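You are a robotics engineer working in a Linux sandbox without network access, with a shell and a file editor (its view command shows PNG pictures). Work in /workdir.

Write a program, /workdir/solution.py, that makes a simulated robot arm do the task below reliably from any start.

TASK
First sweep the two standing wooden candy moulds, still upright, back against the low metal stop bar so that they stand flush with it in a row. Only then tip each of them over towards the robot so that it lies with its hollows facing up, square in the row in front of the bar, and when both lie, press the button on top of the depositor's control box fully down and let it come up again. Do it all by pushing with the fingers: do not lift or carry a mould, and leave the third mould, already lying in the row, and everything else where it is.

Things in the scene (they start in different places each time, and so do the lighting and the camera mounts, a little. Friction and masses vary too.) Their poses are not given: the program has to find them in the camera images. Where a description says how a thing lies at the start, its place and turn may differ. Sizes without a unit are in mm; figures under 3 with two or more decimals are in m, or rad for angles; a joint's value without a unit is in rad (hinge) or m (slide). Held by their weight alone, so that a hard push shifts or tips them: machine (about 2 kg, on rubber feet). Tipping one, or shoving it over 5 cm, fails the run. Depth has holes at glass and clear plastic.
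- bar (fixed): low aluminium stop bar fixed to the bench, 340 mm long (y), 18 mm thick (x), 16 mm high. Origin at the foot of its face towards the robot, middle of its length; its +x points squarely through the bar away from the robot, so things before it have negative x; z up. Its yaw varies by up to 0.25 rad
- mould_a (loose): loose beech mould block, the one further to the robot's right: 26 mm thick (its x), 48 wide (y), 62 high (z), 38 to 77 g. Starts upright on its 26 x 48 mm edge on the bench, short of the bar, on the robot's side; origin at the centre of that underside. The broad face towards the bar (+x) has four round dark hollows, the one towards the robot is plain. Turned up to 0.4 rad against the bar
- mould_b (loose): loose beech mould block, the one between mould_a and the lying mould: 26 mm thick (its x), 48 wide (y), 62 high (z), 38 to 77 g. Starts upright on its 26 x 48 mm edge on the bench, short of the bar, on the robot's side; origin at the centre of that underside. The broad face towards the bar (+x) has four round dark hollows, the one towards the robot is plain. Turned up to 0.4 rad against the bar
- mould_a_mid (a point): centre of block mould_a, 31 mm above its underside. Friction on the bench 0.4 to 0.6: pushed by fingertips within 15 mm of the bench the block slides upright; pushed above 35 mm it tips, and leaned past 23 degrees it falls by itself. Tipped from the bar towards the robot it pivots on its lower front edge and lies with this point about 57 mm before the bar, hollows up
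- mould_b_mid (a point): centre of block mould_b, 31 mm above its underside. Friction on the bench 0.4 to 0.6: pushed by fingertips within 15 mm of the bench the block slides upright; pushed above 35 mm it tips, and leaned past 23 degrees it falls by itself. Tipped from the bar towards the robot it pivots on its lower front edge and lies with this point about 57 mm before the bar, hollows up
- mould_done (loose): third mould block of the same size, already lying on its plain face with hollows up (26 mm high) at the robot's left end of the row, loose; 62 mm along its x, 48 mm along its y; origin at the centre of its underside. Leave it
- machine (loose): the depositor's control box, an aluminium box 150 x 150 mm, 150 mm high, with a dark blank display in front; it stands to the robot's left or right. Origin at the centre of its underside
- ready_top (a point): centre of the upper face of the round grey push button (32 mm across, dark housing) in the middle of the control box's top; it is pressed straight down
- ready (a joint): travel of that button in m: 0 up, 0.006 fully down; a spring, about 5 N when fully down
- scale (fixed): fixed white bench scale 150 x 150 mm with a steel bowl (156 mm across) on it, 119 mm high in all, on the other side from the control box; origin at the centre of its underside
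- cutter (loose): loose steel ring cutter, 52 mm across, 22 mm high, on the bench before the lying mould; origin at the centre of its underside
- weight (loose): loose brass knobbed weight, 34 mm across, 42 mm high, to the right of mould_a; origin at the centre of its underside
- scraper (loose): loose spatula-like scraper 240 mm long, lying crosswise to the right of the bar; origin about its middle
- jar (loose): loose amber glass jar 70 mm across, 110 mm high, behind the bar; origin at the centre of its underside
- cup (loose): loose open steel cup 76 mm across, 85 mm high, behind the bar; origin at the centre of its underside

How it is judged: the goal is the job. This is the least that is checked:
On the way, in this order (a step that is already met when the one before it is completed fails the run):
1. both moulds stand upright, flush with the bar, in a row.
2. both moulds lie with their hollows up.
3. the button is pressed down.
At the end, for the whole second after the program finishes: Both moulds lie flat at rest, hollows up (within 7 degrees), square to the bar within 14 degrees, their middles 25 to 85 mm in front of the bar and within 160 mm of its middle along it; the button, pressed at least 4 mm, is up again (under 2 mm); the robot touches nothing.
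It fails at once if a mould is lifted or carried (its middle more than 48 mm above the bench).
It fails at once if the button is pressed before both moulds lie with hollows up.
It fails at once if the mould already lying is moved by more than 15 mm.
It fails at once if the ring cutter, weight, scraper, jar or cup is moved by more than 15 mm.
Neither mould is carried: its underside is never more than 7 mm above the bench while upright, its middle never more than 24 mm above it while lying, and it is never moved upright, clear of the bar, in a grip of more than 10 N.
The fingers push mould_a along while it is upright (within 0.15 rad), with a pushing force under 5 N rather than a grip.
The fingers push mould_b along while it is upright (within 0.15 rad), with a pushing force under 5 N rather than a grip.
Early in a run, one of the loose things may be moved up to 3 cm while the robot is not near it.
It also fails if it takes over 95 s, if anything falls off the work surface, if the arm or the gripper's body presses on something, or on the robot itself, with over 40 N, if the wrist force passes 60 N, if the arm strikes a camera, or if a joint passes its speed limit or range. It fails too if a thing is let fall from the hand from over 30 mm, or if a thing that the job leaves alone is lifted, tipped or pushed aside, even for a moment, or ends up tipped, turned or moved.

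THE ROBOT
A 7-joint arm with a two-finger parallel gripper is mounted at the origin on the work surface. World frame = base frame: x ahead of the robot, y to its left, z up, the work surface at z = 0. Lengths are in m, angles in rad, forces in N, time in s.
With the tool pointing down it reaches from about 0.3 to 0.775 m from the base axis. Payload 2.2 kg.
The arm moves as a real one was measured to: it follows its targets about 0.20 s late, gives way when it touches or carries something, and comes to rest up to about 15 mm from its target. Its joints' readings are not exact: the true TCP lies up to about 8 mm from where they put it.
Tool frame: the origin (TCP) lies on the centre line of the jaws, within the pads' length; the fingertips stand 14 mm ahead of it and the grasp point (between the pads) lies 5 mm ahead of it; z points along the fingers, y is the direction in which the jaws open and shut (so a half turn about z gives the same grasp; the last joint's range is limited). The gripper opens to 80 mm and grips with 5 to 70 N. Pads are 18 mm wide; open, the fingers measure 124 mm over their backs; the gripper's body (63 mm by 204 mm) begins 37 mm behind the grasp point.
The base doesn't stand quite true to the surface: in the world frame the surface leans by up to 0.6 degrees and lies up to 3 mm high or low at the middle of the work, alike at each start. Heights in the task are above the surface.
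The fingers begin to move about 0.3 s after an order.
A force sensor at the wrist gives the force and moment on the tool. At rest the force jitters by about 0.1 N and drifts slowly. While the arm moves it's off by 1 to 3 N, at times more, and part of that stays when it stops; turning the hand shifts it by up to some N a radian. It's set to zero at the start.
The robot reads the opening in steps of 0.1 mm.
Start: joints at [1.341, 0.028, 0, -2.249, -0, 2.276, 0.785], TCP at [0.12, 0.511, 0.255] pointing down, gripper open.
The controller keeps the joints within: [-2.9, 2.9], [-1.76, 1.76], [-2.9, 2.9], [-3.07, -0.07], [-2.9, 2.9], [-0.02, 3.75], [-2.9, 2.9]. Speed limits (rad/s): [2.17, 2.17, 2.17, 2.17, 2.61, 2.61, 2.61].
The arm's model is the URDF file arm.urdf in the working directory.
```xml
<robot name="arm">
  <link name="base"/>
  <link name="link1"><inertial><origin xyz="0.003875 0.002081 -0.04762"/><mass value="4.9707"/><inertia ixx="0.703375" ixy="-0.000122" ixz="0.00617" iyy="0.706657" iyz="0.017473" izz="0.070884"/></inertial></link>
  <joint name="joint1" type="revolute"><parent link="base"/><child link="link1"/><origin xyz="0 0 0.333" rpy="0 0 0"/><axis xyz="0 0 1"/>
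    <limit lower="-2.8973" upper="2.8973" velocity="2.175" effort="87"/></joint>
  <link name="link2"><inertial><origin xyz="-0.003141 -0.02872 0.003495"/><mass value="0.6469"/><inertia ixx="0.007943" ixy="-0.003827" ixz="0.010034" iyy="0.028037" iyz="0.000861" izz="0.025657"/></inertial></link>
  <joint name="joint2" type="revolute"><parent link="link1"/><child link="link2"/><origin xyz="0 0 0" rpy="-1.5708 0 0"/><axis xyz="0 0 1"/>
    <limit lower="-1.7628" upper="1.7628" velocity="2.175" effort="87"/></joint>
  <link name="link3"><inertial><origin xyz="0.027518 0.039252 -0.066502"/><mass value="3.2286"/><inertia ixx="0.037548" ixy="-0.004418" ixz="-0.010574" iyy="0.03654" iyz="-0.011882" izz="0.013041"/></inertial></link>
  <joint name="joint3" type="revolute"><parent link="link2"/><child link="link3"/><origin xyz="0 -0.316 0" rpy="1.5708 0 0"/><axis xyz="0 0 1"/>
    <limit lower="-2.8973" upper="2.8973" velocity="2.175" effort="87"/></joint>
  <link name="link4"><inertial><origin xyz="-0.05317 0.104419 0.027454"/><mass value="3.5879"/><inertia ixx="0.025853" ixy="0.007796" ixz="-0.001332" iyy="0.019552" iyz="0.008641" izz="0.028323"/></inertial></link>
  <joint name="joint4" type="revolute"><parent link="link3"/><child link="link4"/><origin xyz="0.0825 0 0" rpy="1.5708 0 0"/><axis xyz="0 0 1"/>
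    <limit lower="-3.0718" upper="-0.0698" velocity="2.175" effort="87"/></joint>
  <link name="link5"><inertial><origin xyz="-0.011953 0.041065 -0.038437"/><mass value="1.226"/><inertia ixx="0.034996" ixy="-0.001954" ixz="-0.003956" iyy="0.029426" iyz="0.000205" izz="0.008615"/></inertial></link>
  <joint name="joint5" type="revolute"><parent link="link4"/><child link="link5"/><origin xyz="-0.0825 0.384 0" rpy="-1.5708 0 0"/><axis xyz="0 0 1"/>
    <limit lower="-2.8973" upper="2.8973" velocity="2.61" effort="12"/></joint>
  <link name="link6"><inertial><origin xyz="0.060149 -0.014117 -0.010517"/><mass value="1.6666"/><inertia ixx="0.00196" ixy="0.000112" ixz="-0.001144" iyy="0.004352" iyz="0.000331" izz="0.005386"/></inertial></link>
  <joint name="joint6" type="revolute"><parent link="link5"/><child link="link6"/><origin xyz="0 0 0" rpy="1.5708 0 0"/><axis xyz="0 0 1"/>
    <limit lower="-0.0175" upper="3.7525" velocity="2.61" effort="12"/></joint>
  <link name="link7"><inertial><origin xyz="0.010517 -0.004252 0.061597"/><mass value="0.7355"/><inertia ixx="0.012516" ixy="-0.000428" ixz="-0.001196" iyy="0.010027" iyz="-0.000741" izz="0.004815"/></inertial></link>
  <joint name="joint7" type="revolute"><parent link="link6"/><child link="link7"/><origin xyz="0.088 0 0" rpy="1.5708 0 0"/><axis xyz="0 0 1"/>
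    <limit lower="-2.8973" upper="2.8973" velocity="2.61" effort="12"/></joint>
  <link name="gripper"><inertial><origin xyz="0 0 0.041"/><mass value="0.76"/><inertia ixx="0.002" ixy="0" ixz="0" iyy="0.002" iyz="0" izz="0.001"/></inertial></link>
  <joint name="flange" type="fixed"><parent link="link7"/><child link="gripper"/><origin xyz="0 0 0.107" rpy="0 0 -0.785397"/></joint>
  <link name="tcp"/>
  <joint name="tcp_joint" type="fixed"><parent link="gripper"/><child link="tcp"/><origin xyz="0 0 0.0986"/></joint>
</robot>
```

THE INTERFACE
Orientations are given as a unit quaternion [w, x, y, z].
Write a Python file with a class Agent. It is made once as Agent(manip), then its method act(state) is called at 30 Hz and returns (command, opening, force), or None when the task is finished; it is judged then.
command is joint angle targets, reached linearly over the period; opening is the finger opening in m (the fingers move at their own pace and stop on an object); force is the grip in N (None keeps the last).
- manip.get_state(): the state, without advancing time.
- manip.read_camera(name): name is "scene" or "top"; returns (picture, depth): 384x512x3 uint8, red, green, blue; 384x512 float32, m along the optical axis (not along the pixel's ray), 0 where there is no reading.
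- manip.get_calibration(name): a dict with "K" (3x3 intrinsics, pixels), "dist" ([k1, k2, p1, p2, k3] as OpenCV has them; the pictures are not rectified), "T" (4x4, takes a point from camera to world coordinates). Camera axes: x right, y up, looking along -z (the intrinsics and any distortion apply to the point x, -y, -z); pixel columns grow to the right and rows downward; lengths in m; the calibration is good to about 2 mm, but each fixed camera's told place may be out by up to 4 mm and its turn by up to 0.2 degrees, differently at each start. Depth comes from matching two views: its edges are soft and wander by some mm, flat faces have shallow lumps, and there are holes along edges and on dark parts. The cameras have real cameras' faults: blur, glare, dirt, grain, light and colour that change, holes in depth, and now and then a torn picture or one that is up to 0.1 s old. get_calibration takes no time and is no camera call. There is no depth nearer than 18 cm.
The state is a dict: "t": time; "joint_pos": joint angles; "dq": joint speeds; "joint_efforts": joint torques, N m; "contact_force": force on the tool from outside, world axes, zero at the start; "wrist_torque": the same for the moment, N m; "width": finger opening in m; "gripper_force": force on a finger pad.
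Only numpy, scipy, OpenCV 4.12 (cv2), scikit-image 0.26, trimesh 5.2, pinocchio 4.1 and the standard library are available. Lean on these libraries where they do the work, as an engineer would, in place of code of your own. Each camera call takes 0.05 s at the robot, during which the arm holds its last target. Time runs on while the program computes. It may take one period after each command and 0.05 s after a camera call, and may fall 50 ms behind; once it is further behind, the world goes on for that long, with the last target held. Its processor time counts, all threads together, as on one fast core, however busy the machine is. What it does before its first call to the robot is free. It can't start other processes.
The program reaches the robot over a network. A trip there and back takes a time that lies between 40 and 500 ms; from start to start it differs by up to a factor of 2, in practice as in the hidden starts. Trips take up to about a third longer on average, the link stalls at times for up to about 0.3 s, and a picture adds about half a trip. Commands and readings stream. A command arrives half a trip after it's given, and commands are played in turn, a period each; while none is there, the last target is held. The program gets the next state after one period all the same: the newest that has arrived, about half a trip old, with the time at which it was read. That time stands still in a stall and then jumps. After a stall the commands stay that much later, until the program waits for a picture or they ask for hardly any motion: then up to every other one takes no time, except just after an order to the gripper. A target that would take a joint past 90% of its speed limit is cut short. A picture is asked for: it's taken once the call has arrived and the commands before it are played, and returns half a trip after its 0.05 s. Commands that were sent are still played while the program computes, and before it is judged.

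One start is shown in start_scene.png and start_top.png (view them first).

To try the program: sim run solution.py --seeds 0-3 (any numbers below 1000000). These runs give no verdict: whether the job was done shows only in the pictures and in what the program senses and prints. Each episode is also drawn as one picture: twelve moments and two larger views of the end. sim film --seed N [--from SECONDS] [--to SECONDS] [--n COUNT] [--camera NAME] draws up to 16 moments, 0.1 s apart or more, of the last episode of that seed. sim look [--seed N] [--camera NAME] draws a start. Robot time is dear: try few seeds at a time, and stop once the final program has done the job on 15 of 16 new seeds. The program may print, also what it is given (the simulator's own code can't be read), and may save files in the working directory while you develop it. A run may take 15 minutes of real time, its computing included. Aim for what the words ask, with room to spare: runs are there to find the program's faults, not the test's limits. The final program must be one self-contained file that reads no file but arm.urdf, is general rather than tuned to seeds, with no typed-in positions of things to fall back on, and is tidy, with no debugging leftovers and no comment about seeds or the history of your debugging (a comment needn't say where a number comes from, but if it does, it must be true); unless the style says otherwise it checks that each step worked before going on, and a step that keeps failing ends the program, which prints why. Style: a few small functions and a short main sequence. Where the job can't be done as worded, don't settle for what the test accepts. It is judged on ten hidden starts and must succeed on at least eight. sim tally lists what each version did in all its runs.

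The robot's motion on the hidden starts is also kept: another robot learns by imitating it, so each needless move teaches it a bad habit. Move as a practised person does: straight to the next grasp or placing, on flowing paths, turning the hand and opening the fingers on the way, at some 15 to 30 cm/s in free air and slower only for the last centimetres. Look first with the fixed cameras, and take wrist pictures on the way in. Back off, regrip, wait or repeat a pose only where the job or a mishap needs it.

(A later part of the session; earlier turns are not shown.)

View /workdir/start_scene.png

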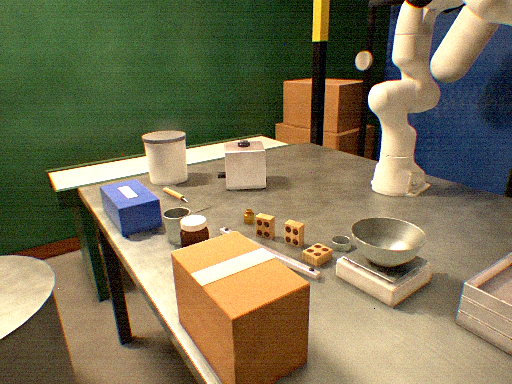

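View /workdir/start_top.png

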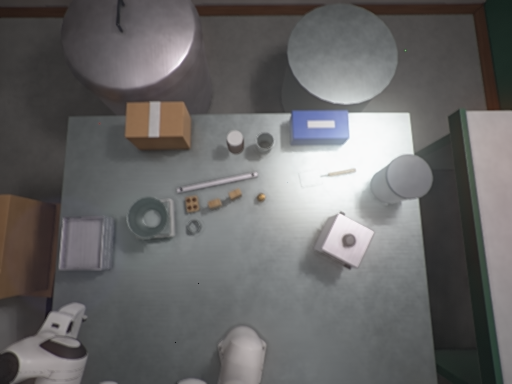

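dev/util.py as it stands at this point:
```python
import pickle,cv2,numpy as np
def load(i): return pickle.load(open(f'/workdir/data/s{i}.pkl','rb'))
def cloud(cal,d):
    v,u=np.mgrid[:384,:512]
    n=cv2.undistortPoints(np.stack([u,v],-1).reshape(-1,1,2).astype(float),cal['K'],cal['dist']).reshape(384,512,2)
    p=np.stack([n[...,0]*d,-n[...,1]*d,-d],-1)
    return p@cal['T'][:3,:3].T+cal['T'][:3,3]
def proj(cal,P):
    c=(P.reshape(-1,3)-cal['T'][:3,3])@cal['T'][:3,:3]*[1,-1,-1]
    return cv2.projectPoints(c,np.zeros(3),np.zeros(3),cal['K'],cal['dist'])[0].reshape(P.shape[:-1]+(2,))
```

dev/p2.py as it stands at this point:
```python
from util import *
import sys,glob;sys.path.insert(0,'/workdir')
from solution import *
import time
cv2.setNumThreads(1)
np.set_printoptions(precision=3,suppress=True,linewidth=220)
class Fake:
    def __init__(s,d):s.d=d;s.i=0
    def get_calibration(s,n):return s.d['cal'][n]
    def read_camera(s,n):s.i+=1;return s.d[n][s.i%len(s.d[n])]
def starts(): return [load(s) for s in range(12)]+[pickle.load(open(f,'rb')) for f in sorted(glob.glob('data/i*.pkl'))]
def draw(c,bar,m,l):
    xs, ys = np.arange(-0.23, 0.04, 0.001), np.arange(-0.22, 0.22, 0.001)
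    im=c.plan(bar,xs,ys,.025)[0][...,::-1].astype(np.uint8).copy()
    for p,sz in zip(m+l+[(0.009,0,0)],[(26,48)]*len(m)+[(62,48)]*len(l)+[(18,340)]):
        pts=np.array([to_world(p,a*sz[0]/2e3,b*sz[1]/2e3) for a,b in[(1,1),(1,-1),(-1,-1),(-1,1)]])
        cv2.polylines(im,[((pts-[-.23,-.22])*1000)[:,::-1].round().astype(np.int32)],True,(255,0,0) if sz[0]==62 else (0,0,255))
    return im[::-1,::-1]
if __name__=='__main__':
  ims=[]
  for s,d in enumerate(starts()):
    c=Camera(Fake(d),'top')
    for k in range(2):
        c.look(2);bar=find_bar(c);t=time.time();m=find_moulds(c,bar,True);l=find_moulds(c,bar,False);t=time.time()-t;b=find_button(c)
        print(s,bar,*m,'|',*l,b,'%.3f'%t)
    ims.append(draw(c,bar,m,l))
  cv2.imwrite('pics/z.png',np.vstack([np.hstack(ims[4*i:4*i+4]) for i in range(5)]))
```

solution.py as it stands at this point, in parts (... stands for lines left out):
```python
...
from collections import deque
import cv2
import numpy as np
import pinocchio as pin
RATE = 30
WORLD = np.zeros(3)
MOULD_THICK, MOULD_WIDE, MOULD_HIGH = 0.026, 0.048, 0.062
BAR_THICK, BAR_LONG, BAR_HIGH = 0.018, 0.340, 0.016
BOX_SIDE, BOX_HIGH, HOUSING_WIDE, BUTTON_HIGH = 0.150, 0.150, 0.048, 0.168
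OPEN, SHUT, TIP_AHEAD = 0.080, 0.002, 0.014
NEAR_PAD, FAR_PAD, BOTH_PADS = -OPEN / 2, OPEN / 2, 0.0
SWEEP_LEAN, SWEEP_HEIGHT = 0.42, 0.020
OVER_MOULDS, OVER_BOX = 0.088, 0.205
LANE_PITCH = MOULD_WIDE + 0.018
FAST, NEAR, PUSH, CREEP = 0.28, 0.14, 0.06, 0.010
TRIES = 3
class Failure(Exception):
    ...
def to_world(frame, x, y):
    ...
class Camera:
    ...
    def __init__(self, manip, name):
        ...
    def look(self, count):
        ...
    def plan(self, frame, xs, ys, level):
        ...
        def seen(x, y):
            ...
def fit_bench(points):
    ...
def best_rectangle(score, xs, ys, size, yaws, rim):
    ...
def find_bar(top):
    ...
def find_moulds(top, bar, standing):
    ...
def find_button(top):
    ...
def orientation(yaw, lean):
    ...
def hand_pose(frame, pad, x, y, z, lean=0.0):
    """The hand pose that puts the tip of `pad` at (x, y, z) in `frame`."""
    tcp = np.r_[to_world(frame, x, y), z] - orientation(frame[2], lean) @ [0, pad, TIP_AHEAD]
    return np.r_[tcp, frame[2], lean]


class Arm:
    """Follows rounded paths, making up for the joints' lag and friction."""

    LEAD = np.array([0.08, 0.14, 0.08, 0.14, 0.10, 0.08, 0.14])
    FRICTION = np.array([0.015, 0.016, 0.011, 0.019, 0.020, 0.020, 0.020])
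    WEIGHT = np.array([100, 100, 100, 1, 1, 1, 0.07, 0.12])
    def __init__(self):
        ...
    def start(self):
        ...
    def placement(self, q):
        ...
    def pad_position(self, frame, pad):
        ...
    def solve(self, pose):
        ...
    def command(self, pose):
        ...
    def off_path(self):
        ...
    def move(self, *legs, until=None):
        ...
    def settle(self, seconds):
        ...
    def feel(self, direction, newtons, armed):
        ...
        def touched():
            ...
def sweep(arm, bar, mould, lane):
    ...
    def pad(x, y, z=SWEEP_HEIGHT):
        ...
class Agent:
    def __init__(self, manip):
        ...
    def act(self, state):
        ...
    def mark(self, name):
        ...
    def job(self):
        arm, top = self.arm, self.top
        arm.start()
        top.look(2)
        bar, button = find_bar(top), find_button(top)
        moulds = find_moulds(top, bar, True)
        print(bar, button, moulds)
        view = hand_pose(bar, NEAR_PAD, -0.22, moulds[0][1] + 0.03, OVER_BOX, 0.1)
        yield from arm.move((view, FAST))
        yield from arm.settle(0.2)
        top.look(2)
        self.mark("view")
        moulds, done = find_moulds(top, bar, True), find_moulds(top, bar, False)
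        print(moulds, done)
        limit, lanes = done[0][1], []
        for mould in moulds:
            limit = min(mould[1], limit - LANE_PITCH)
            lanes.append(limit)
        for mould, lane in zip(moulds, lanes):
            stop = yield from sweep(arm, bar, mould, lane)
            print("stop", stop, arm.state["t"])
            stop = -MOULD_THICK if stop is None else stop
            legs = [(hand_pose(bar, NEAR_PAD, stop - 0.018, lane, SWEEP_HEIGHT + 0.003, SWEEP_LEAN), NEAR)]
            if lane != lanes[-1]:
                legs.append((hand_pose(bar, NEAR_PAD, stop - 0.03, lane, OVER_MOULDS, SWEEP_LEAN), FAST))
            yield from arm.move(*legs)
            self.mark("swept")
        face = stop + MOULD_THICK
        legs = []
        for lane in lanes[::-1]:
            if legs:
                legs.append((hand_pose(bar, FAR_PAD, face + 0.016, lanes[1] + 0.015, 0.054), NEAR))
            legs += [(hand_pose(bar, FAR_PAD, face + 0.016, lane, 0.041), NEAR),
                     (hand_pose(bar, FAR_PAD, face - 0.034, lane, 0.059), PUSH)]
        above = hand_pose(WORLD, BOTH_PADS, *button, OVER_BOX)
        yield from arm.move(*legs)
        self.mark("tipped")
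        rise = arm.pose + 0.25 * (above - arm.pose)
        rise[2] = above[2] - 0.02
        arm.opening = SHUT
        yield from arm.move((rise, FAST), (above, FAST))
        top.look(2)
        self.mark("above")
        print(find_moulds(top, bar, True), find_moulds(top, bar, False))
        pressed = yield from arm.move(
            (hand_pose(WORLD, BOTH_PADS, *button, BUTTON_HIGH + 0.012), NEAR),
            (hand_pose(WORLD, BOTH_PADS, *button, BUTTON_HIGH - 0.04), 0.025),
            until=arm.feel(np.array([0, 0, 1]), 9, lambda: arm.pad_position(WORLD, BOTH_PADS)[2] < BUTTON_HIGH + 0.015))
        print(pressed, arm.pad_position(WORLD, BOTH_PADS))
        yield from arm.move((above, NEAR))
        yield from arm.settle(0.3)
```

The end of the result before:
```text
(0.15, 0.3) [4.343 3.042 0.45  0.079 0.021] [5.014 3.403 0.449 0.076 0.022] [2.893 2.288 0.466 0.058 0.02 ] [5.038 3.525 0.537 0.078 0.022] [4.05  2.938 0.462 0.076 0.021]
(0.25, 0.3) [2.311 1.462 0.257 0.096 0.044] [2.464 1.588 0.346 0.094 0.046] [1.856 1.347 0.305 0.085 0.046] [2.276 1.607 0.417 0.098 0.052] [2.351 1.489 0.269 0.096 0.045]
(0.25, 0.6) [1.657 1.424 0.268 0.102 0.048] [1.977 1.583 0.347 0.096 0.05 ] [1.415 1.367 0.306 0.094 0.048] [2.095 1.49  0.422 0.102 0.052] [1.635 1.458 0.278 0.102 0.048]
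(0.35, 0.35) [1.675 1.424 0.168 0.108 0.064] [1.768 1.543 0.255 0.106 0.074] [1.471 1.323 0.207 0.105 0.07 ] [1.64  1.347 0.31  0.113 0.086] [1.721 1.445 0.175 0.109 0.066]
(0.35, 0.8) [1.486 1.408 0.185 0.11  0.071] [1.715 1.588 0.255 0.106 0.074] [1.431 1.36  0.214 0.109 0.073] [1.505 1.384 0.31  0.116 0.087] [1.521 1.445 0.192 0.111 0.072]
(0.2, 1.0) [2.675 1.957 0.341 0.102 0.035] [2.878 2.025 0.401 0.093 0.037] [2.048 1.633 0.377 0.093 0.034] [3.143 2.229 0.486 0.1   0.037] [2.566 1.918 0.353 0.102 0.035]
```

```bash
cd /workdir; sed -i 's/1, 1, 1, 0.07, 0.12/1, 1, 1, 0.25, 0.6/' solution.py; cat > dev/tail.py <<'E'

import pickle as _p, time as _t
np.set_printoptions(precision=3,suppress=True,linewidth=200)
class _M:
    def __init__(s,m,a):s.m=m;s.a=a
    def get_calibration(s,n):return s.m.get_calibration(n)
    def get_state(s):return s.m.get_state()
    def read_camera(s,n):
        r=s.m.read_camera(n);s.a.pics.append((n,r,s.m.get_state(),len(s.a.log)));return r
_A=Agent
class Agent(_A):
    def __init__(s,m):
        s.log=[];s.pics=[];s.m=_M(m,s);super().__init__(s.m)
    def mark(s,name):
        if name in('view',):s.m.read_camera('scene');s.m.read_camera('scene')
        if name in('swept','above'):s.m.read_camera('scene');s.m.read_camera('top')
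    def act(s,st):
        try:r=super().act(st)
        except Exception:
            import traceback;print(traceback.format_exc());r=None
        if r is None:
            s.m.read_camera('scene');s.m.read_camera('top')
            f='/workdir/data/r%d.pkl'%(_t.time_ns()//1000%10**11);print(f)
            _p.dump(dict(log=s.log,pics=s.pics,cal={c:s.m.get_calibration(c) for c in('scene','top')}),open(f,'wb'))
        else:s.log.append((r[0].copy(),st,s.arm.q.copy(),s.arm.pose.copy(),s.arm.trim.copy()))
        return r
E
cat solution.py dev/tail.py > dev/run.py; sim run dev/run.py --seeds 0-1
```

```text
seed 0: ran (5.56 s, 0.12 s of it while the program computed)
  peaks (forces smoothed over 0.04 s; joint_speed as a share of its limit): {'wrist_N': 1.84, 'joint_speed': 0.34}
  printed:
    [ 0.578 -0.035 -0.252] [ 0.42  -0.471] [array([-0.096,  0.05 , -0.4  ]), array([-0.072, -0.052,  0.2  ])]
    [array([-0.096,  0.05 , -0.4  ]), array([-0.074, -0.052,  0.15 ])] []
    Traceback (most recent call last):
      File "/workdir/dev/run.py", line 360, in act
        try:r=super().act(st)
              ~~~~~~~~~~~^^^^
      File "/workdir/dev/run.py", line 282, in act
        return next(self.steps), self.arm.opening, 10.0
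               ~~~~^^^^^^^^^^^^
      File "/workdir/dev/run.py", line 306, in job
        limit, lanes = done[0][1], []
                       ~~~~^^^
    IndexError: list index out of range
    
    /workdir/data/r14388054832.pkl
seed 1: ran (6.07 s, 0.17 s of it while the program computed)
  peaks (forces smoothed over 0.04 s; joint_speed as a share of its limit): {'wrist_N': 1.6, 'joint_speed': 0.33}
  printed:
    [0.659 0.125 0.22 ] [ 0.478 -0.467] [array([-0.092,  0.008,  0.15 ]), array([-0.112, -0.084,  0.1  ])]
    [array([-0.092,  0.008,  0.05 ]), array([-0.112, -0.084, -0.05 ])] []
    Traceback (most recent call last):
      File "/workdir/dev/run.py", line 360, in act
        try:r=super().act(st)
              ~~~~~~~~~~~^^^^
      File "/workdir/dev/run.py", line 282, in act
        return next(self.steps), self.arm.opening, 10.0
               ~~~~^^^^^^^^^^^^
      File "/workdir/dev/run.py", line 306, in job
        limit, lanes = done[0][1], []
                       ~~~~^^^
    IndexError: list index out of range
    
    /workdir/data/r14387655069.pkl
seed 0 drawn, picture: /workdir/pics/film_23_0.png
seed 1 drawn, picture: /workdir/pics/film_23_1.png
2 run
```

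```bash
cd /workdir; cat > dev/show.py <<'E'
from util import *
import sys
rows=[]
for f in sys.argv[1:]:
    d=pickle.load(open(f,'rb'));r=[];last=None
    for n,(im,D),st,i in d['pics']:
        if (n,i)==last:continue
        last=(n,i);u,v=proj(d['cal'][n],np.array([.54,0.02,.04])).astype(int)
        r.append(cv2.resize(im[v-60:v+50,u-70:u+70,::-1],None,fx=2.6,fy=2.6,interpolation=cv2.INTER_CUBIC))
    while len(r)%5:r.append(r[0]*0)
    rows+=[np.hstack(r[k:k+5]) for k in range(0,len(r),5)]
cv2.imwrite('pics/z.png',np.vstack(rows))
E
python dev/show.py data/r*.pkl
```

View /workdir/pics/z.png

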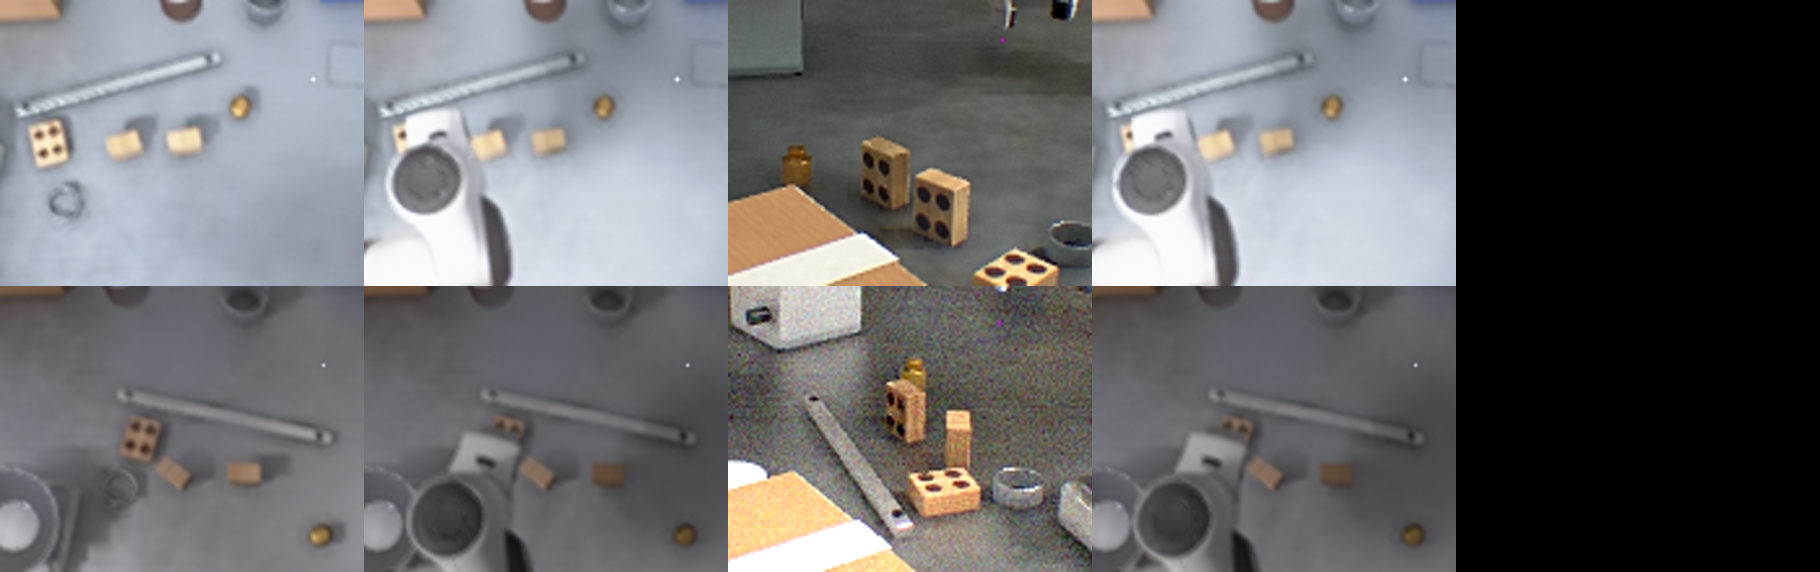

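```bash
cd /workdir; rm data/r*.pkl; python - <<'E'
s=open('solution.py').read()
s=s.replace("-0.22, moulds[0][1] + 0.03, OVER_BOX, 0.1)","moulds[0][0] - 0.09, moulds[0][1] + 0.085, OVER_BOX, 0.15)")
s=s.replace("        print(bar, button, moulds)","        done = find_moulds(top, bar, False)\n        print(bar, button, moulds, done)")
s=s.replace("find_moulds(top, bar, True), find_moulds(top, bar, False)\n        print(moulds","find_moulds(top, bar, True), find_moulds(top, bar, False) or done\n        print(moulds")
open('solution.py','w').write(s)
E
cat solution.py dev/tail.py > dev/run.py; sim run dev/run.py --seeds 0-1;  python dev/show.py data/r*.pkl
```

View /workdir/pics/z.png

```text
seed 0: ran (27.81 s, 0.35 s of it while the program computed)
  peaks (forces smoothed over 0.04 s; joint_speed as a share of its limit): {'wrist_N': 18.43, 'joint_speed': 0.54}
  printed:
    [ 0.578 -0.035 -0.252] [ 0.42  -0.471] [array([-0.096,  0.05 , -0.4  ]), array([-0.072, -0.052,  0.2  ])] [array([-0.054,  0.116, -0.05 ])]
    [array([-0.096,  0.052, -0.4  ]), array([-0.074, -0.052,  0.2  ])] [array([-0.054,  0.114, -0.1  ])]
    stop None 10.1417
    stop -0.02482918480839063 15.3
    [array([-0.044,  0.056,  0.55 ])] [array([-0.054,  0.116,  0.   ]), array([-0.056, -0.058, -0.05 ])]
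    True [ 0.42  -0.458  0.169]
    /workdir/data/r14438602494.pkl
seed 1: ran (30.57 s, 0.23 s of it while the program computed)
  peaks (forces smoothed over 0.04 s; joint_speed as a share of its limit): {'wrist_N': 17.72, 'joint_speed': 0.47}
  printed:
    [0.659 0.125 0.22 ] [ 0.478 -0.467] [array([-0.092,  0.008,  0.15 ]), array([-0.112, -0.084,  0.1  ])] [array([-0.054,  0.124,  0.05 ])]
    [array([-0.094,  0.01 ,  0.05 ]), array([-0.112, -0.084, -0.05 ])] [array([-0.054,  0.124,  0.05 ])]
    stop None 10.2167
    stop None 18.025
    [array([-0.072, -0.104, -0.6  ])] [array([-0.056,  0.124,  0.05 ]), array([-0.058,  0.03 ,  0.   ])]
    True [ 0.475 -0.458  0.168]
    /workdir/data/r14440258264.pkl
seed 0 drawn, picture: /workdir/pics/film_25_0.png
seed 1 drawn, picture: /workdir/pics/film_25_1.png
2 run
```

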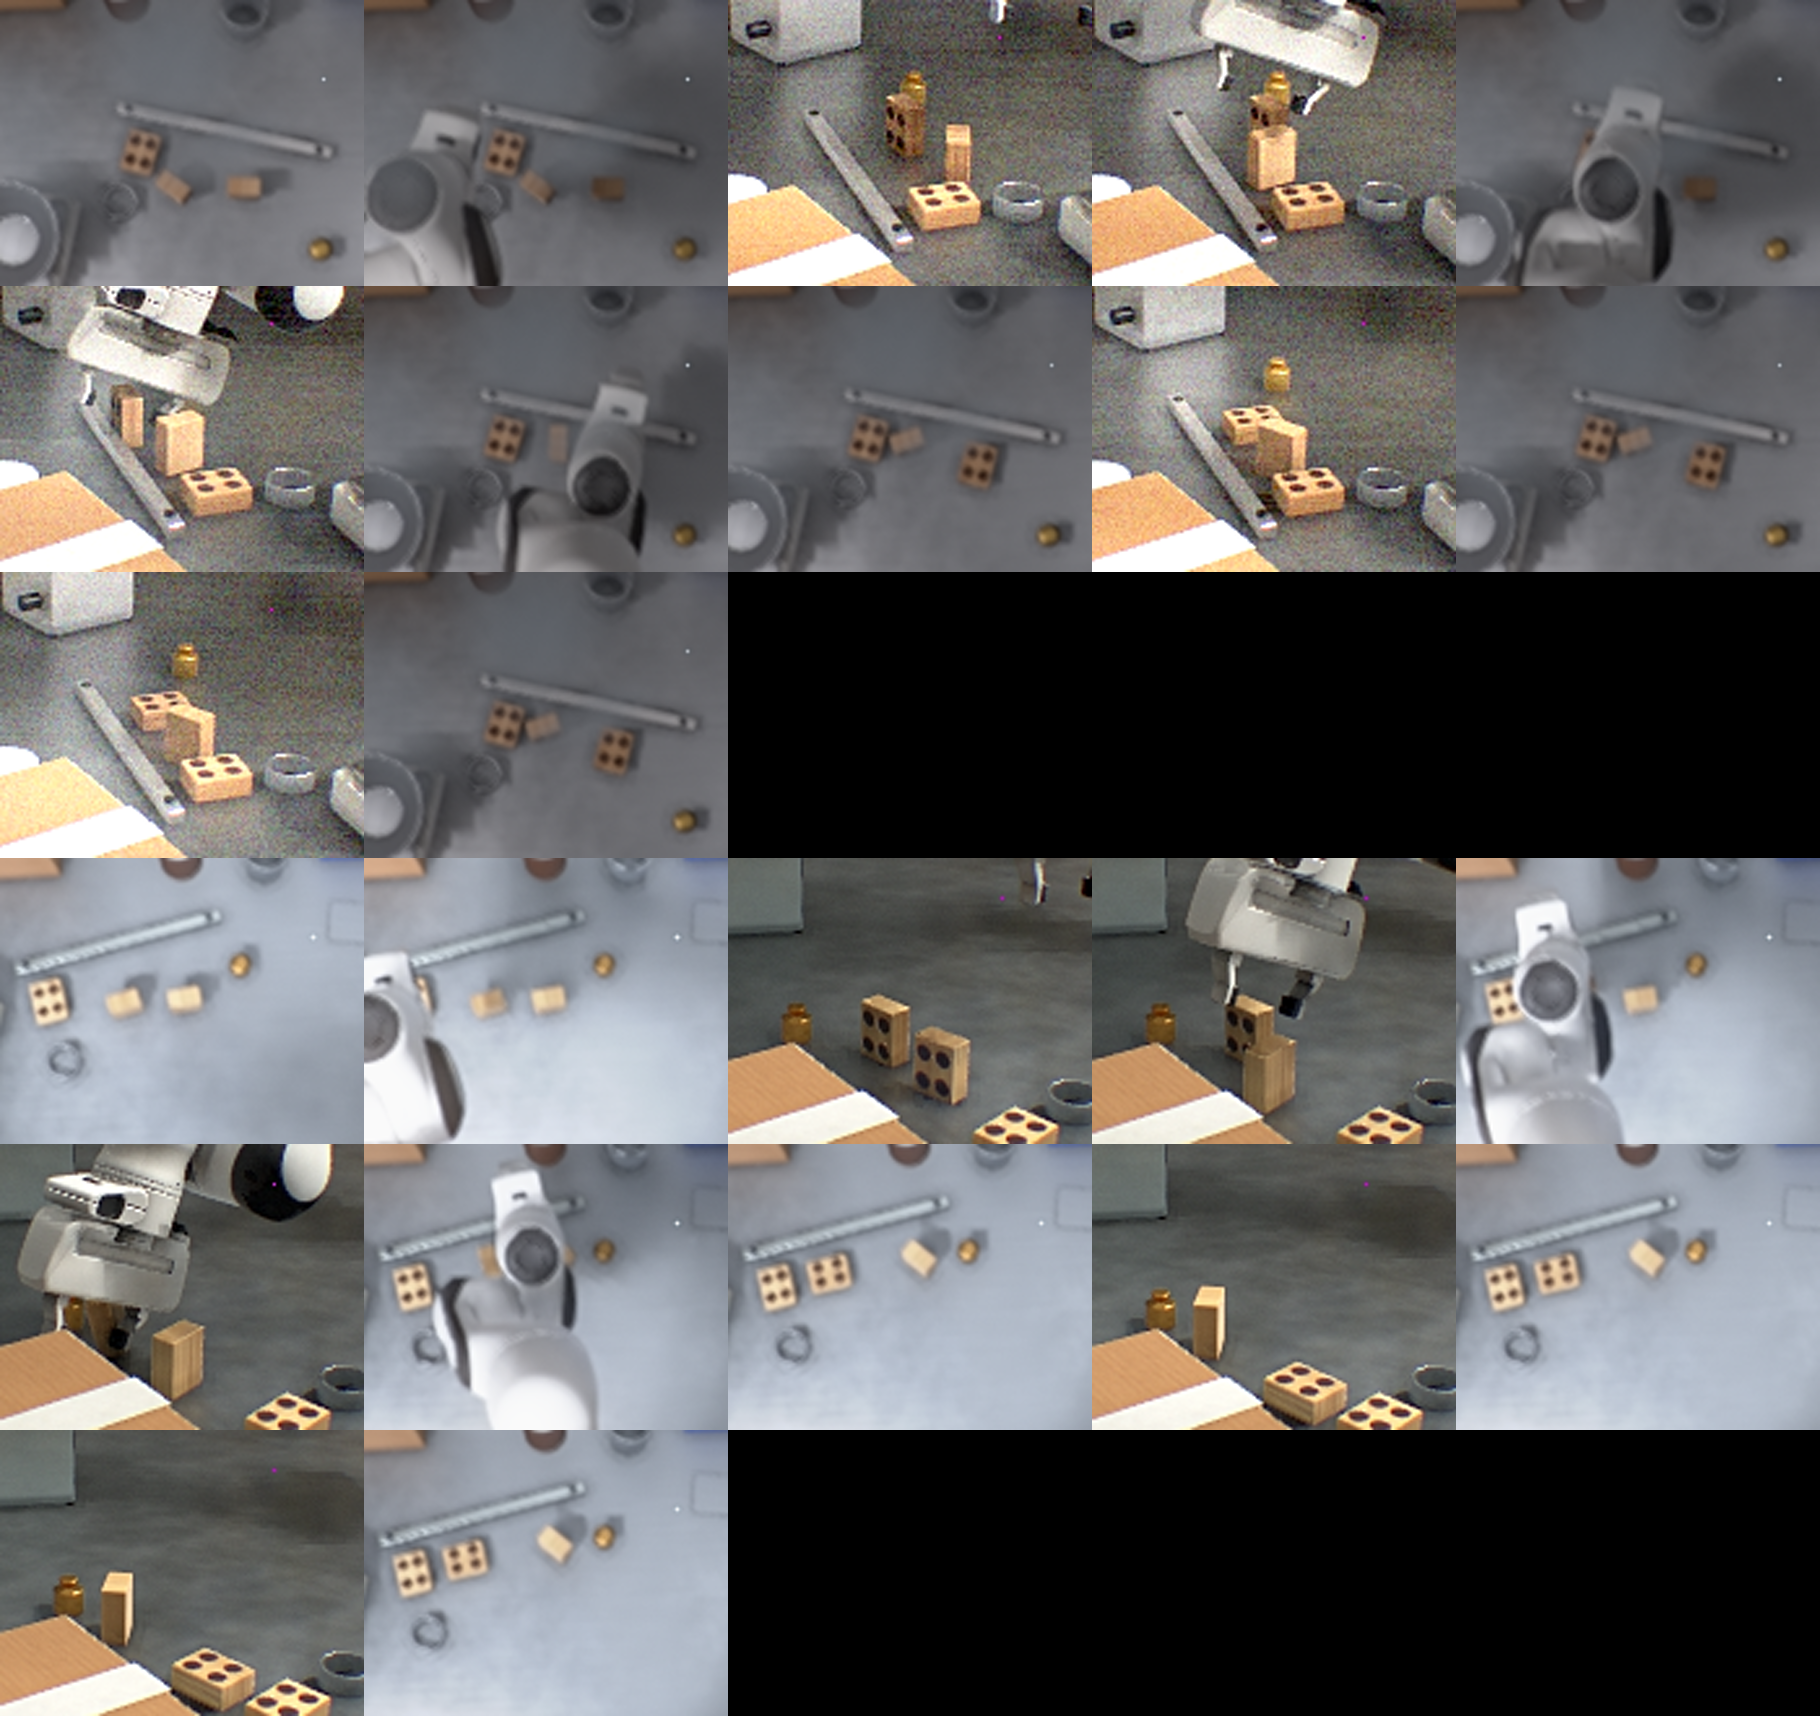

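```bash
cd /workdir; cat > dev/trk.py <<'E'
from p2 import *
np.set_printoptions(precision=1,suppress=True,linewidth=220)
d=pickle.load(open(sys.argv[1],'rb'));arm=Arm()
c=Camera(Fake(dict(cal=d['cal'],top=[p[1] for p in d['pics'][:2]])),'top');c.look(2);bar=find_bar(c)
def pad(q):arm.state={'joint_pos':q};return arm.pad_position(bar,NEAR_PAD)*1e3
L=d['log']
for i in range(int(sys.argv[2]),min(len(L),int(sys.argv[3])),int(sys.argv[4])):
    c,st,q,pose,trim=L[i];k=min(i+10,len(L)-1)
    print(i,'%.2f'%st['t'],pad(q),pad(L[k][1]['joint_pos'])-pad(q),(L[k][1]['joint_pos']-q)*1e3,trim*1e3,L[k][1]['contact_force'])
E
python dev/trk.py data/r14440258264.pkl 60 460 6; python - <<'E'
import sys;sys.path.insert(0,'dev')
from p2 import *
import glob
for f in sorted(glob.glob('data/r*.pkl')):
  L=pickle.load(open(f,'rb'))['log']
  C=np.array([l[0] for l in L]);Q=np.array([l[1]['joint_pos'] for l in L]);V=np.array([l[1]['dq'] for l in L]);F=np.array([l[1]['contact_force'] for l in L]);t=np.array([l[1]['t'] for l in L])
  bad=np.convolve(np.r_[0,np.diff(t)]>.15,np.ones(31),'same')>0
  for k in(4,6):
    for j in range(7):
      e=C[:-k,j]-Q[k:,j];v=V[k:,j];ok=(abs(v)>.01)&(F[k:,2]<3)&~bad[k:]
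      X=np.c_[v,np.sign(v),np.ones_like(v)][ok];b=np.linalg.lstsq(X,e[ok],rcond=None)[0]
      print(k,j,b,'%.4f'%np.std(X@b-e[ok]),ok.sum())
E
```

```text
60 2.58 [-190.3  104.6  206.1] [10.5 -9.2  5.6] [-17.    4.2  -4.9  17.2   7.4   9.4 -12.6] [ 7.  -3.  13.4  9.8  9.4 -7.9 28.3] [ 1.4 -0.3  0.2]
66 2.77 [-182.1   93.3  205.1] [ 7.6 -2.1  1.4] [-10.5  11.7   2.2  16.8   6.7   6.1  11.8] [  8.1  -0.8  14.4   8.4   8.5 -10.1  30. ] [0.7 1.1 0.3]
72 2.98 [-182.    93.2  205.1] [ 7.5 -2.   1.4] [-10.2  11.5   2.3  16.6   6.7   6.   12.3] [  9.3   0.7  15.3   6.7   7.3 -11.9  28.2] [0.7 1.2 0.3]
78 4.22 [-181.3   92.1  203.5] [ 2.4 -1.6 -4.3] [-8.7 15.   2.7  7.   6.7  4.6 13.8] [ 12.   -1.4  15.4   3.1   5.8 -12.8  25.1] [2.2 1.8 2.8]
84 4.42 [-171.3   77.1  182.2] [-13.3  -3.7 -27.8] [ -5.7  36.1   0.2 -37.2   5.6  47.2   2.7] [ 14.1  -3.5  14.7  -0.5   4.2 -12.3  21.6] [0.5 0.8 0.6]
90 4.62 [-151.7   48.   141.2] [-21.8  -5.1 -34.5] [ -8.5  47.7   1.  -41.7   0.8  44.4  -3.7] [15.2 -5.1 13.7 -2.9  2.6 -9.3 18. ] [0.3 0.2 0.2]
96 4.83 [-133.    20.6  100.3] [-12.1   1.3 -26.4] [ -5.6  50.    6.8 -17.1  -4.6  48.2   0.1] [13.5 -5.7 12.4  0.4  1.7 -5.7 14.4] [0.5 0.2 1. ]
102 5.02 [-125.8   10.3   67.4] [ -3.    5.5 -14.1] [ 0.8 33.6  6.8  4.6 -4.4 20.3 11.7] [10.5 -7.5 13.   4.   2.1 -2.2 11.1] [-0.1 -0.1  1. ]
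108 5.22 [-125.4   10.    39.7] [ 1.8  7.4 -6.2] [ 1.2 20.5  9.4 10.2 -4.1 12.7 13. ] [ 7.6 -9.7 13.4  7.6  3.2 -1.4  8.4] [0.2 0.8 0.9]
114 5.42 [-120.9   10.    22.2] [7.9 7.3 1.3] [ 0.5  9.7 10.  17.9 -4.   7.2 11.8] [  6.9 -10.5  12.    8.8   4.2  -0.6   5.4] [-0.3  1.8  0.2]
120 5.62 [-109.9   10.    20. ] [8.7 7.  4.6] [-0.5  1.6 10.5 17.7 -4.1 -1.2 10.3] [  6.6 -10.3   9.7   8.5   5.2  -0.6   2.3] [-0.7  1.   0.5]
126 5.82 [-97.9  10.   20. ] [7.9 8.2 5.9] [  1.   -3.   11.   16.5  -4.2 -10.    9.9] [ 6.6 -9.8  7.3  8.3  6.1 -3.1 -0.6] [-0.3  1.1  0.7]
132 6.01 [-85.9  10.   20. ] [ 6.4 10.6  5.1] [  4.4  -3.   11.4  14.5  -4.2 -11.9   9.5] [ 6.8 -8.7  4.7  7.9  7.1 -5.2 -3.1] [-0.9  1.   0.6]
138 6.21 [-73.9  10.   20. ] [5.  9.7 3.9] [  4.4  -1.7  10.   12.5  -2.3 -11.3   9.2] [ 6.6 -6.7  2.1  7.   8.2 -4.7 -5.4] [-0.6  1.7  1.4]
144 6.41 [-61.9  10.   20. ] [4.4 5.5 2.6] [  3.5   0.8   4.6  12.9  -0.1 -10.9   8.8] [ 5.8 -4.7 -0.7  6.4  9.2 -3.5 -7.7] [-0.4  0.9  1.3]
150 6.62 [-49.9  10.   20. ] [3.5 1.5 1.4] [ 2.6  2.4 -0.4 11.5  1.6 -8.8  8.5] [ 4.7 -3.4 -3.2  5.2  9.7 -1.8 -9.9] [-1.2  1.6  1.4]
156 6.83 [-39.5  10.   20. ] [ 1.2 -0.8  0.2] [ 1.8  1.8 -3.1  5.2  2.8 -4.4  8.2] [  3.9  -2.5  -4.4   4.5   9.8  -0.5 -12. ] [-0.4  1.6  1.3]
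162 7.02 [-35.2  10.   20. ] [-1.1 -1.2 -1.7] [ 1.5  2.4 -3.4 -0.5  2.9 -0.3  8.1] [  3.3  -2.1  -4.5   3.7   9.5   0.6 -14. ] [-0.8  1.2  1.2]
168 7.22 [-33.1  10.   20. ] [-1.9 -1.2 -2.4] [ 1.3  2.3 -3.4 -2.7  2.9  1.   8. ] [  2.9  -1.9  -3.9   3.7   8.9   1.  -16. ] [-0.7  0.8  1. ]
174 7.41 [-31.1  10.   20. ] [-1.8 -1.1 -2.1] [ 1.5  1.8 -3.3 -2.7  2.9  0.9  8. ] [  2.5  -2.4  -3.    3.8   8.2   1.1 -17.9] [-0.3  0.5  1.3]
180 7.62 [-29.1  10.   20. ] [-1.5 -0.8 -1.4] [ 1.9  0.9 -3.2 -2.7  2.9  1.   7.9] [  2.2  -3.1  -2.2   4.2   7.5   1.  -19.9] [-0.   0.9  1.1]
186 7.83 [-27.1  10.   20. ] [-1.1 -0.4 -0.9] [ 2.4  0.1 -3.2 -2.5  2.9  0.9  7.9] [  1.9  -3.7  -1.4   4.6   6.8   1.  -21.8] [-0.2  0.8  1.1]
192 8.02 [-25.1  10.   20. ] [-0.9 -0.2 -0.5] [ 2.7 -0.4 -3.1 -2.3  2.8  0.8  7.6] [  1.4  -4.   -0.6   4.9   6.1   0.9 -23.7] [-0.5  0.9  1. ]
198 8.22 [-23.1  10.   20. ] [-0.7 -0.1 -0.2] [ 2.9 -0.8 -3.  -2.2  2.8  0.8  6.5] [  0.8  -4.3   0.1   5.1   5.4   0.9 -25.6] [-0.5  1.2  1. ]
204 8.42 [-21.1  10.   20. ] [-0.7 -0.1 -0.1] [ 2.9 -1.  -3.  -2.3  2.8  0.9  5. ] [  0.2  -4.4   0.9   5.2   4.7   0.9 -27.4] [-0.3  1.   1. ]
210 8.62 [-19.1  10.   20. ] [-0.7 -0.1 -0. ] [ 2.8 -1.1 -2.9 -2.5  2.8  1.1  3.7] [ -0.5  -4.5   1.6   5.1   4.    1.  -29. ] [-0.5  1.   0.8]
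216 8.82 [-17.1  10.   20. ] [-0.7 -0.2 -0. ] [ 2.7 -1.3 -2.8 -2.7  2.8  1.3  2.9] [ -1.2  -4.6   2.3   5.    3.4   1.2 -30. ] [-0.3  1.   1.1]
222 9.03 [-15.1  10.   20. ] [-0.8 -0.2 -0. ] [ 2.6 -1.5 -2.8 -3.2  2.8  1.5  2.8] [ -1.9  -4.6   3.    5.    2.7   1.2 -30. ] [-0.5  0.9  0.9]
228 9.22 [-13.1  10.   20. ] [-0.7 -0.2 -0. ] [ 2.5 -1.2 -2.7 -2.6  2.8  1.3  2.8] [ -2.6  -4.6   3.7   5.    2.    1.3 -30. ] [-0.2  1.1  1.1]
234 9.43 [-11.1  10.   20. ] [-0.8 -0.2 -0. ] [ 2.4 -1.4 -2.6 -3.1  2.8  1.6  2.7] [ -3.2  -4.6   4.4   5.    1.3   1.3 -30. ] [-0.3  1.   1.3]
240 9.62 [-9.1 10.  20. ] [-0.8 -0.2 -0. ] [ 2.4 -1.5 -2.6 -3.2  2.8  1.6  2.7] [ -3.8  -4.6   5.1   5.    0.7   1.3 -30. ] [-0.5  1.   0.7]
246 9.82 [-7.2 10.  20. ] [-0.8 -0.2 -0.1] [ 2.3 -1.5 -2.5 -3.3  2.8  1.6  2.6] [ -4.4  -4.5   5.7   5.1   0.    1.3 -30. ] [-0.3  0.8  1.1]
252 10.02 [-6.1 10.  20. ] [-1.2 -0.2 -0.3] [ 2.2 -1.7 -2.5 -4.5  2.7  2.3  2.6] [ -5.   -4.5   6.3   5.2  -0.7   1.2 -30. ] [-0.2  0.9  1. ]
258 10.22 [-6. 10. 20.] [-1.4 -0.2 -0.5] [ 2.3 -1.5 -2.5 -4.7  2.7  2.5  2.6] [ -5.6  -4.5   6.9   5.3  -1.3   1.2 -30. ] [-0.2  0.9  0.8]
264 10.41 [-11.5  10.   20.4] [ 0.5 -0.1 -0.3] [ 2.7  1.5 -2.7 -2.   2.8 10.9  2.7] [ -6.1  -4.5   7.5   5.3  -2.    1.2 -30. ] [0.8 1.4 0.6]
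270 10.62 [-32.8  10.   25.6] [ 1.4 -1.8  1.2] [ 1.  -0.4 -3.4 -3.7  2.8 17.7  2. ] [ -6.7  -4.7   8.1   5.5  -2.6   1.1 -30. ] [-0.2  1.9  0.2]
276 10.82 [-49.9  10.   57.5] [ 7.7 -7.7  9.7] [-7.  -8.8 -4.5  8.7  2.7  6.9  1.2] [ -7.3  -4.9   8.8   6.1  -3.3  -1.1 -30. ] [0.  0.7 0.5]
282 11.02 [-55.6  10.   85.6] [-7.  -5.8  4.4] [-11.7 -23.2   1.9 -17.4   2.4 -23.2   1. ] [ -7.6  -4.9   9.6   6.9  -4.   -4.7 -30. ] [-0.2  0.9  0.9]
288 11.22 [-56.    9.9  88. ] [-6.6 -5.4  2. ] [-11.8 -16.5   2.8 -14.5   2.4 -19.5  -4.1] [ -6.1  -3.1  10.6   5.   -4.6  -6.6 -30. ] [0.2 0.7 0.7]
294 11.93 [-63.5   1.9  88. ] [-5.2 -3.9 -0.8] [-15.1  -8.   10.  -16.1   2.    3.5 -36.2] [ -5.   -0.3  10.9   6.4  -5.2  -3.  -30. ] [0.8 3.9 1.3]
300 12.12 [-94.2 -31.2  88. ] [ -9.3 -10.2  -7.8] [-26.7   4.6  10.3 -21.9   0.6  19.6 -60.6] [ -5.5   1.5  11.6   5.8  -5.7   0.6 -29.8] [-0.2  1.7  1.2]
306 12.33 [-129.3  -68.9   85.8] [ -9.9 -14.5  -8.5] [-32.2   9.8   6.1 -16.6   0.8  17.9 -64.8] [ -5.2   1.6  10.8   6.   -6.1   2.  -26.2] [-0.6 -0.8  3. ]
312 12.53 [-143.3  -83.9   68.1] [-12.1  -5.6 -11.2] [-19.6  12.6   4.8 -17.1  -9.    5.5 -49.9] [ -4.   -1.5  10.4   6.6  -6.3  -0.4 -22.6] [-0.7  1.1  0.6]
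318 12.73 [-143.6  -84.3   40.7] [-3.   0.3 -7.2] [-13.1  16.5  10.9  -1.7 -12.5  10.7 -42.2] [ -2.8  -3.2  11.5   7.1  -6.6  -0.8 -19. ] [-0.5  1.   0.7]
324 12.93 [-139.3  -84.3   22.6] [ 7.5  6.9 -1.8] [  0.9  15.9  13.1  16.8 -12.2   6.7 -38.9] [  0.8  -3.2  10.5  10.7  -5.1   0.1 -15.4] [ 0.2  2.1 -0.2]
330 13.12 [-128.4  -84.3   20.1] [10.4  6.1  1.7] [  3.2  10.4  10.2  22.8 -13.3  -2.1 -26. ] [  4.   -4.4   7.7  12.4  -2.3  -0.7 -11.8] [-0.5  0.8  1.1]
336 13.33 [-116.4  -84.3   20.1] [9.6 3.2 3.9] [  1.4   4.    5.9  22.5 -12.9 -10.9  -2.9] [ 5.  -5.2  4.2 12.5  0.8 -3.1 -8.2] [0.  1.2 1. ]
342 13.53 [-104.4  -84.2   20.1] [7.4 1.  4. ] [  0.6   0.9   3.3  18.4  -2.1 -12.6   3.6] [ 5.4 -5.6  1.1 12.   4.1 -5.6 -4.6] [-0.4  1.2  0.4]
348 13.72 [-92.4 -84.2  20.1] [6.  0.1 3.1] [  1.6   1.5   1.2  16.9   7.2 -12.6   6.1] [ 6.1 -4.8 -0.9 11.2  7.3 -5.8 -3. ] [-0.4  0.7  1. ]
354 13.93 [-80.4 -84.2  20.1] [5.  0.2 1.9] [  2.6   3.2   0.1  15.5   9.  -10.9   6.8] [ 6.7 -3.7 -2.   9.9  8.1 -4.6 -3.5] [-0.7  0.5  1.4]
360 14.12 [-68.4 -84.2  20.1] [3.8 0.5 1.1] [ 2.9  3.5 -0.4 12.5  8.4 -8.3  5.8] [ 7.  -2.5 -2.7  9.4  6.6 -3.5 -4.6] [-1.1  1.5  0.6]
366 14.32 [-56.4 -84.2  20.1] [3.3 0.7 0.6] [ 3.3  3.9 -0.6 11.5  7.6 -7.2  4. ] [ 7.1 -1.7 -3.1  9.   4.5 -2.7 -6. ] [-0.4  0.7  1. ]
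372 14.53 [-44.6 -84.2  20.1] [3.6 1.1 0.3] [ 4.1  5.4 -0.8 13.2  7.  -7.8  2.1] [ 7.  -1.1 -3.3  9.1  2.6 -2.3 -7.2] [-0.4  0.9  1.5]
378 14.72 [-36.9 -84.2  20.1] [ 1.3  1.6 -0.9] [ 3.8  4.2 -0.5  6.4  6.6 -4.   0.2] [ 6.8 -0.7 -3.4  9.2  0.8 -2.1 -7.9] [-0.1  1.2  1.2]
384 14.93 [-34.3 -84.2  20.1] [-0.1  1.6 -2. ] [ 3.4  4.3 -0.5  2.9  6.5 -1.9 -0.5] [ 6.4 -0.5 -3.5  9.2 -0.9 -1.9 -8.3] [-0.4  1.1  0.9]
390 15.12 [-32.3 -84.2  20.1] [-0.4  1.1 -2. ] [ 2.6  3.9 -0.6  2.2  6.4 -1.9 -1. ] [ 5.8 -0.7 -3.5  9.4 -2.4 -1.9 -8.2] [-0.4  0.8  1. ]
396 15.32 [-30.3 -84.2  20.1] [-0.2  0.8 -1.5] [ 2.   3.1 -0.5  2.   6.3 -1.8 -1.5] [ 5.1 -1.2 -3.4  9.8 -4.  -2.  -8. ] [-0.5  1.1  0.7]
402 15.53 [-28.3 -84.2  20.1] [-0.1  0.6 -1.1] [ 1.6  2.3 -0.3  1.7  6.2 -1.5 -2. ] [ 4.6 -1.7 -3.4 10.2 -5.5 -2.  -7.8] [-0.7  1.   0.8]
408 15.73 [-26.3 -84.2  20.1] [-0.1  0.5 -0.7] [ 1.3  1.5 -0.2  1.2  6.1 -1.1 -2.5] [ 4.2 -2.1 -3.3 10.4 -7.  -1.9 -7.4] [-0.6  0.6  0.6]
414 15.92 [-24.3 -84.2  20.1] [ 0.1  0.4 -0.4] [ 1.2  1.  -0.1  1.2  6.  -1.  -3.1] [ 3.9 -2.4 -3.3 10.6 -8.5 -1.9 -6.8] [-0.4  1.   1. ]
420 16.12 [-22.3 -84.2  20.1] [ 0.2  0.3 -0.2] [ 1.   0.7  0.   1.1  5.9 -0.9 -3.6] [  3.7  -2.7  -3.3  10.6 -10.   -1.7  -6.2] [-0.4  0.9  0.7]
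426 16.33 [-20.3 -84.2  20.1] [ 0.3  0.3 -0.1] [ 1.   0.7  0.   1.3  5.9 -0.9 -4.1] [  3.4  -2.8  -3.3  10.6 -11.4  -1.6  -5.5] [-0.4  0.9  1. ]
432 16.52 [-18.3 -84.2  20.1] [ 0.2  0.2 -0. ] [ 0.8  0.4  0.1  0.9  5.8 -0.6 -4.6] [  3.2  -2.8  -3.3  10.7 -12.8  -1.6  -4.6] [-0.3  1.   0.7]
438 16.73 [-16.3 -84.2  20.1] [ 0.1  0.2 -0. ] [ 0.7  0.1  0.2  0.4  5.7 -0.3 -5.1] [  3.   -2.8  -3.3  10.7 -14.2  -1.6  -3.6] [-0.4  0.9  0.9]
444 16.93 [-14.3 -84.2  20.1] [0.2 0.2 0. ] [ 0.7  0.2  0.1  0.7  5.6 -0.5 -5. ] [  2.9  -2.8  -3.4  10.8 -15.6  -1.6  -2.5] [-0.5  0.8  0.8]
450 17.13 [-12.3 -84.2  20.1] [0.2 0.2 0. ] [ 0.8  0.3  0.1  0.9  5.6 -0.6 -4.5] [  2.7  -2.7  -3.4  10.9 -17.   -1.6  -1.3] [-0.2  1.   0.9]
456 17.32 [-10.3 -84.2  20.1] [0.1 0.2 0. ] [ 0.8  0.1  0.1  0.5  5.5 -0.4 -4. ] [  2.6  -2.7  -3.5  11.  -18.3  -1.6  -0.1] [-0.5  1.   0.7]
4 0 [0.195 0.018 0.002] 0.0195 389
4 1 [ 0.233  0.016 -0.003] 0.0288 458
4 2 [0.192 0.01  0.005] 0.0158 222
4 3 [0.22  0.019 0.007] 0.0289 477
4 4 [0.178 0.016 0.003] 0.0085 109
4 5 [ 0.202  0.015 -0.007] 0.0203 443
4 6 [0.227 0.01  0.001] 0.0233 281
6 0 [0.138 0.018 0.003] 0.0117 389
6 1 [ 0.183  0.018 -0.006] 0.0196 458
6 2 [0.146 0.01  0.005] 0.0087 222
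6 3 [0.172 0.021 0.003] 0.0190 477
6 4 [0.145 0.017 0.004] 0.0035 109
6 5 [ 0.151  0.015 -0.006] 0.0137 443
6 6 [0.166 0.011 0.002] 0.0177 281
4 0 [0.24  0.008 0.004] 0.0181 313
4 1 [ 0.247  0.016 -0.001] 0.0256 559
4 2 [0.252 0.007 0.001] 0.0135 229
4 3 [0.242 0.023 0.008] 0.0274 564
4 4 [0.148 0.02  0.005] 0.0046 96
4 5 [ 0.199  0.018 -0.003] 0.0172 533
4 6 [ 0.25   0.012 -0.001] 0.0175 229
6 0 [0.183 0.007 0.005] 0.0116 313
6 1 [ 0.196  0.018 -0.004] 0.0163 559
6 2 [0.214 0.007 0.001] 0.0103 229
6 3 [0.2   0.023 0.005] 0.0173 564
6 4 [0.114 0.02  0.005] 0.0044 96
6 5 [ 0.149  0.019 -0.003] 0.0098 533
6 6 [ 0.18   0.015 -0.001] 0.0123 229
```

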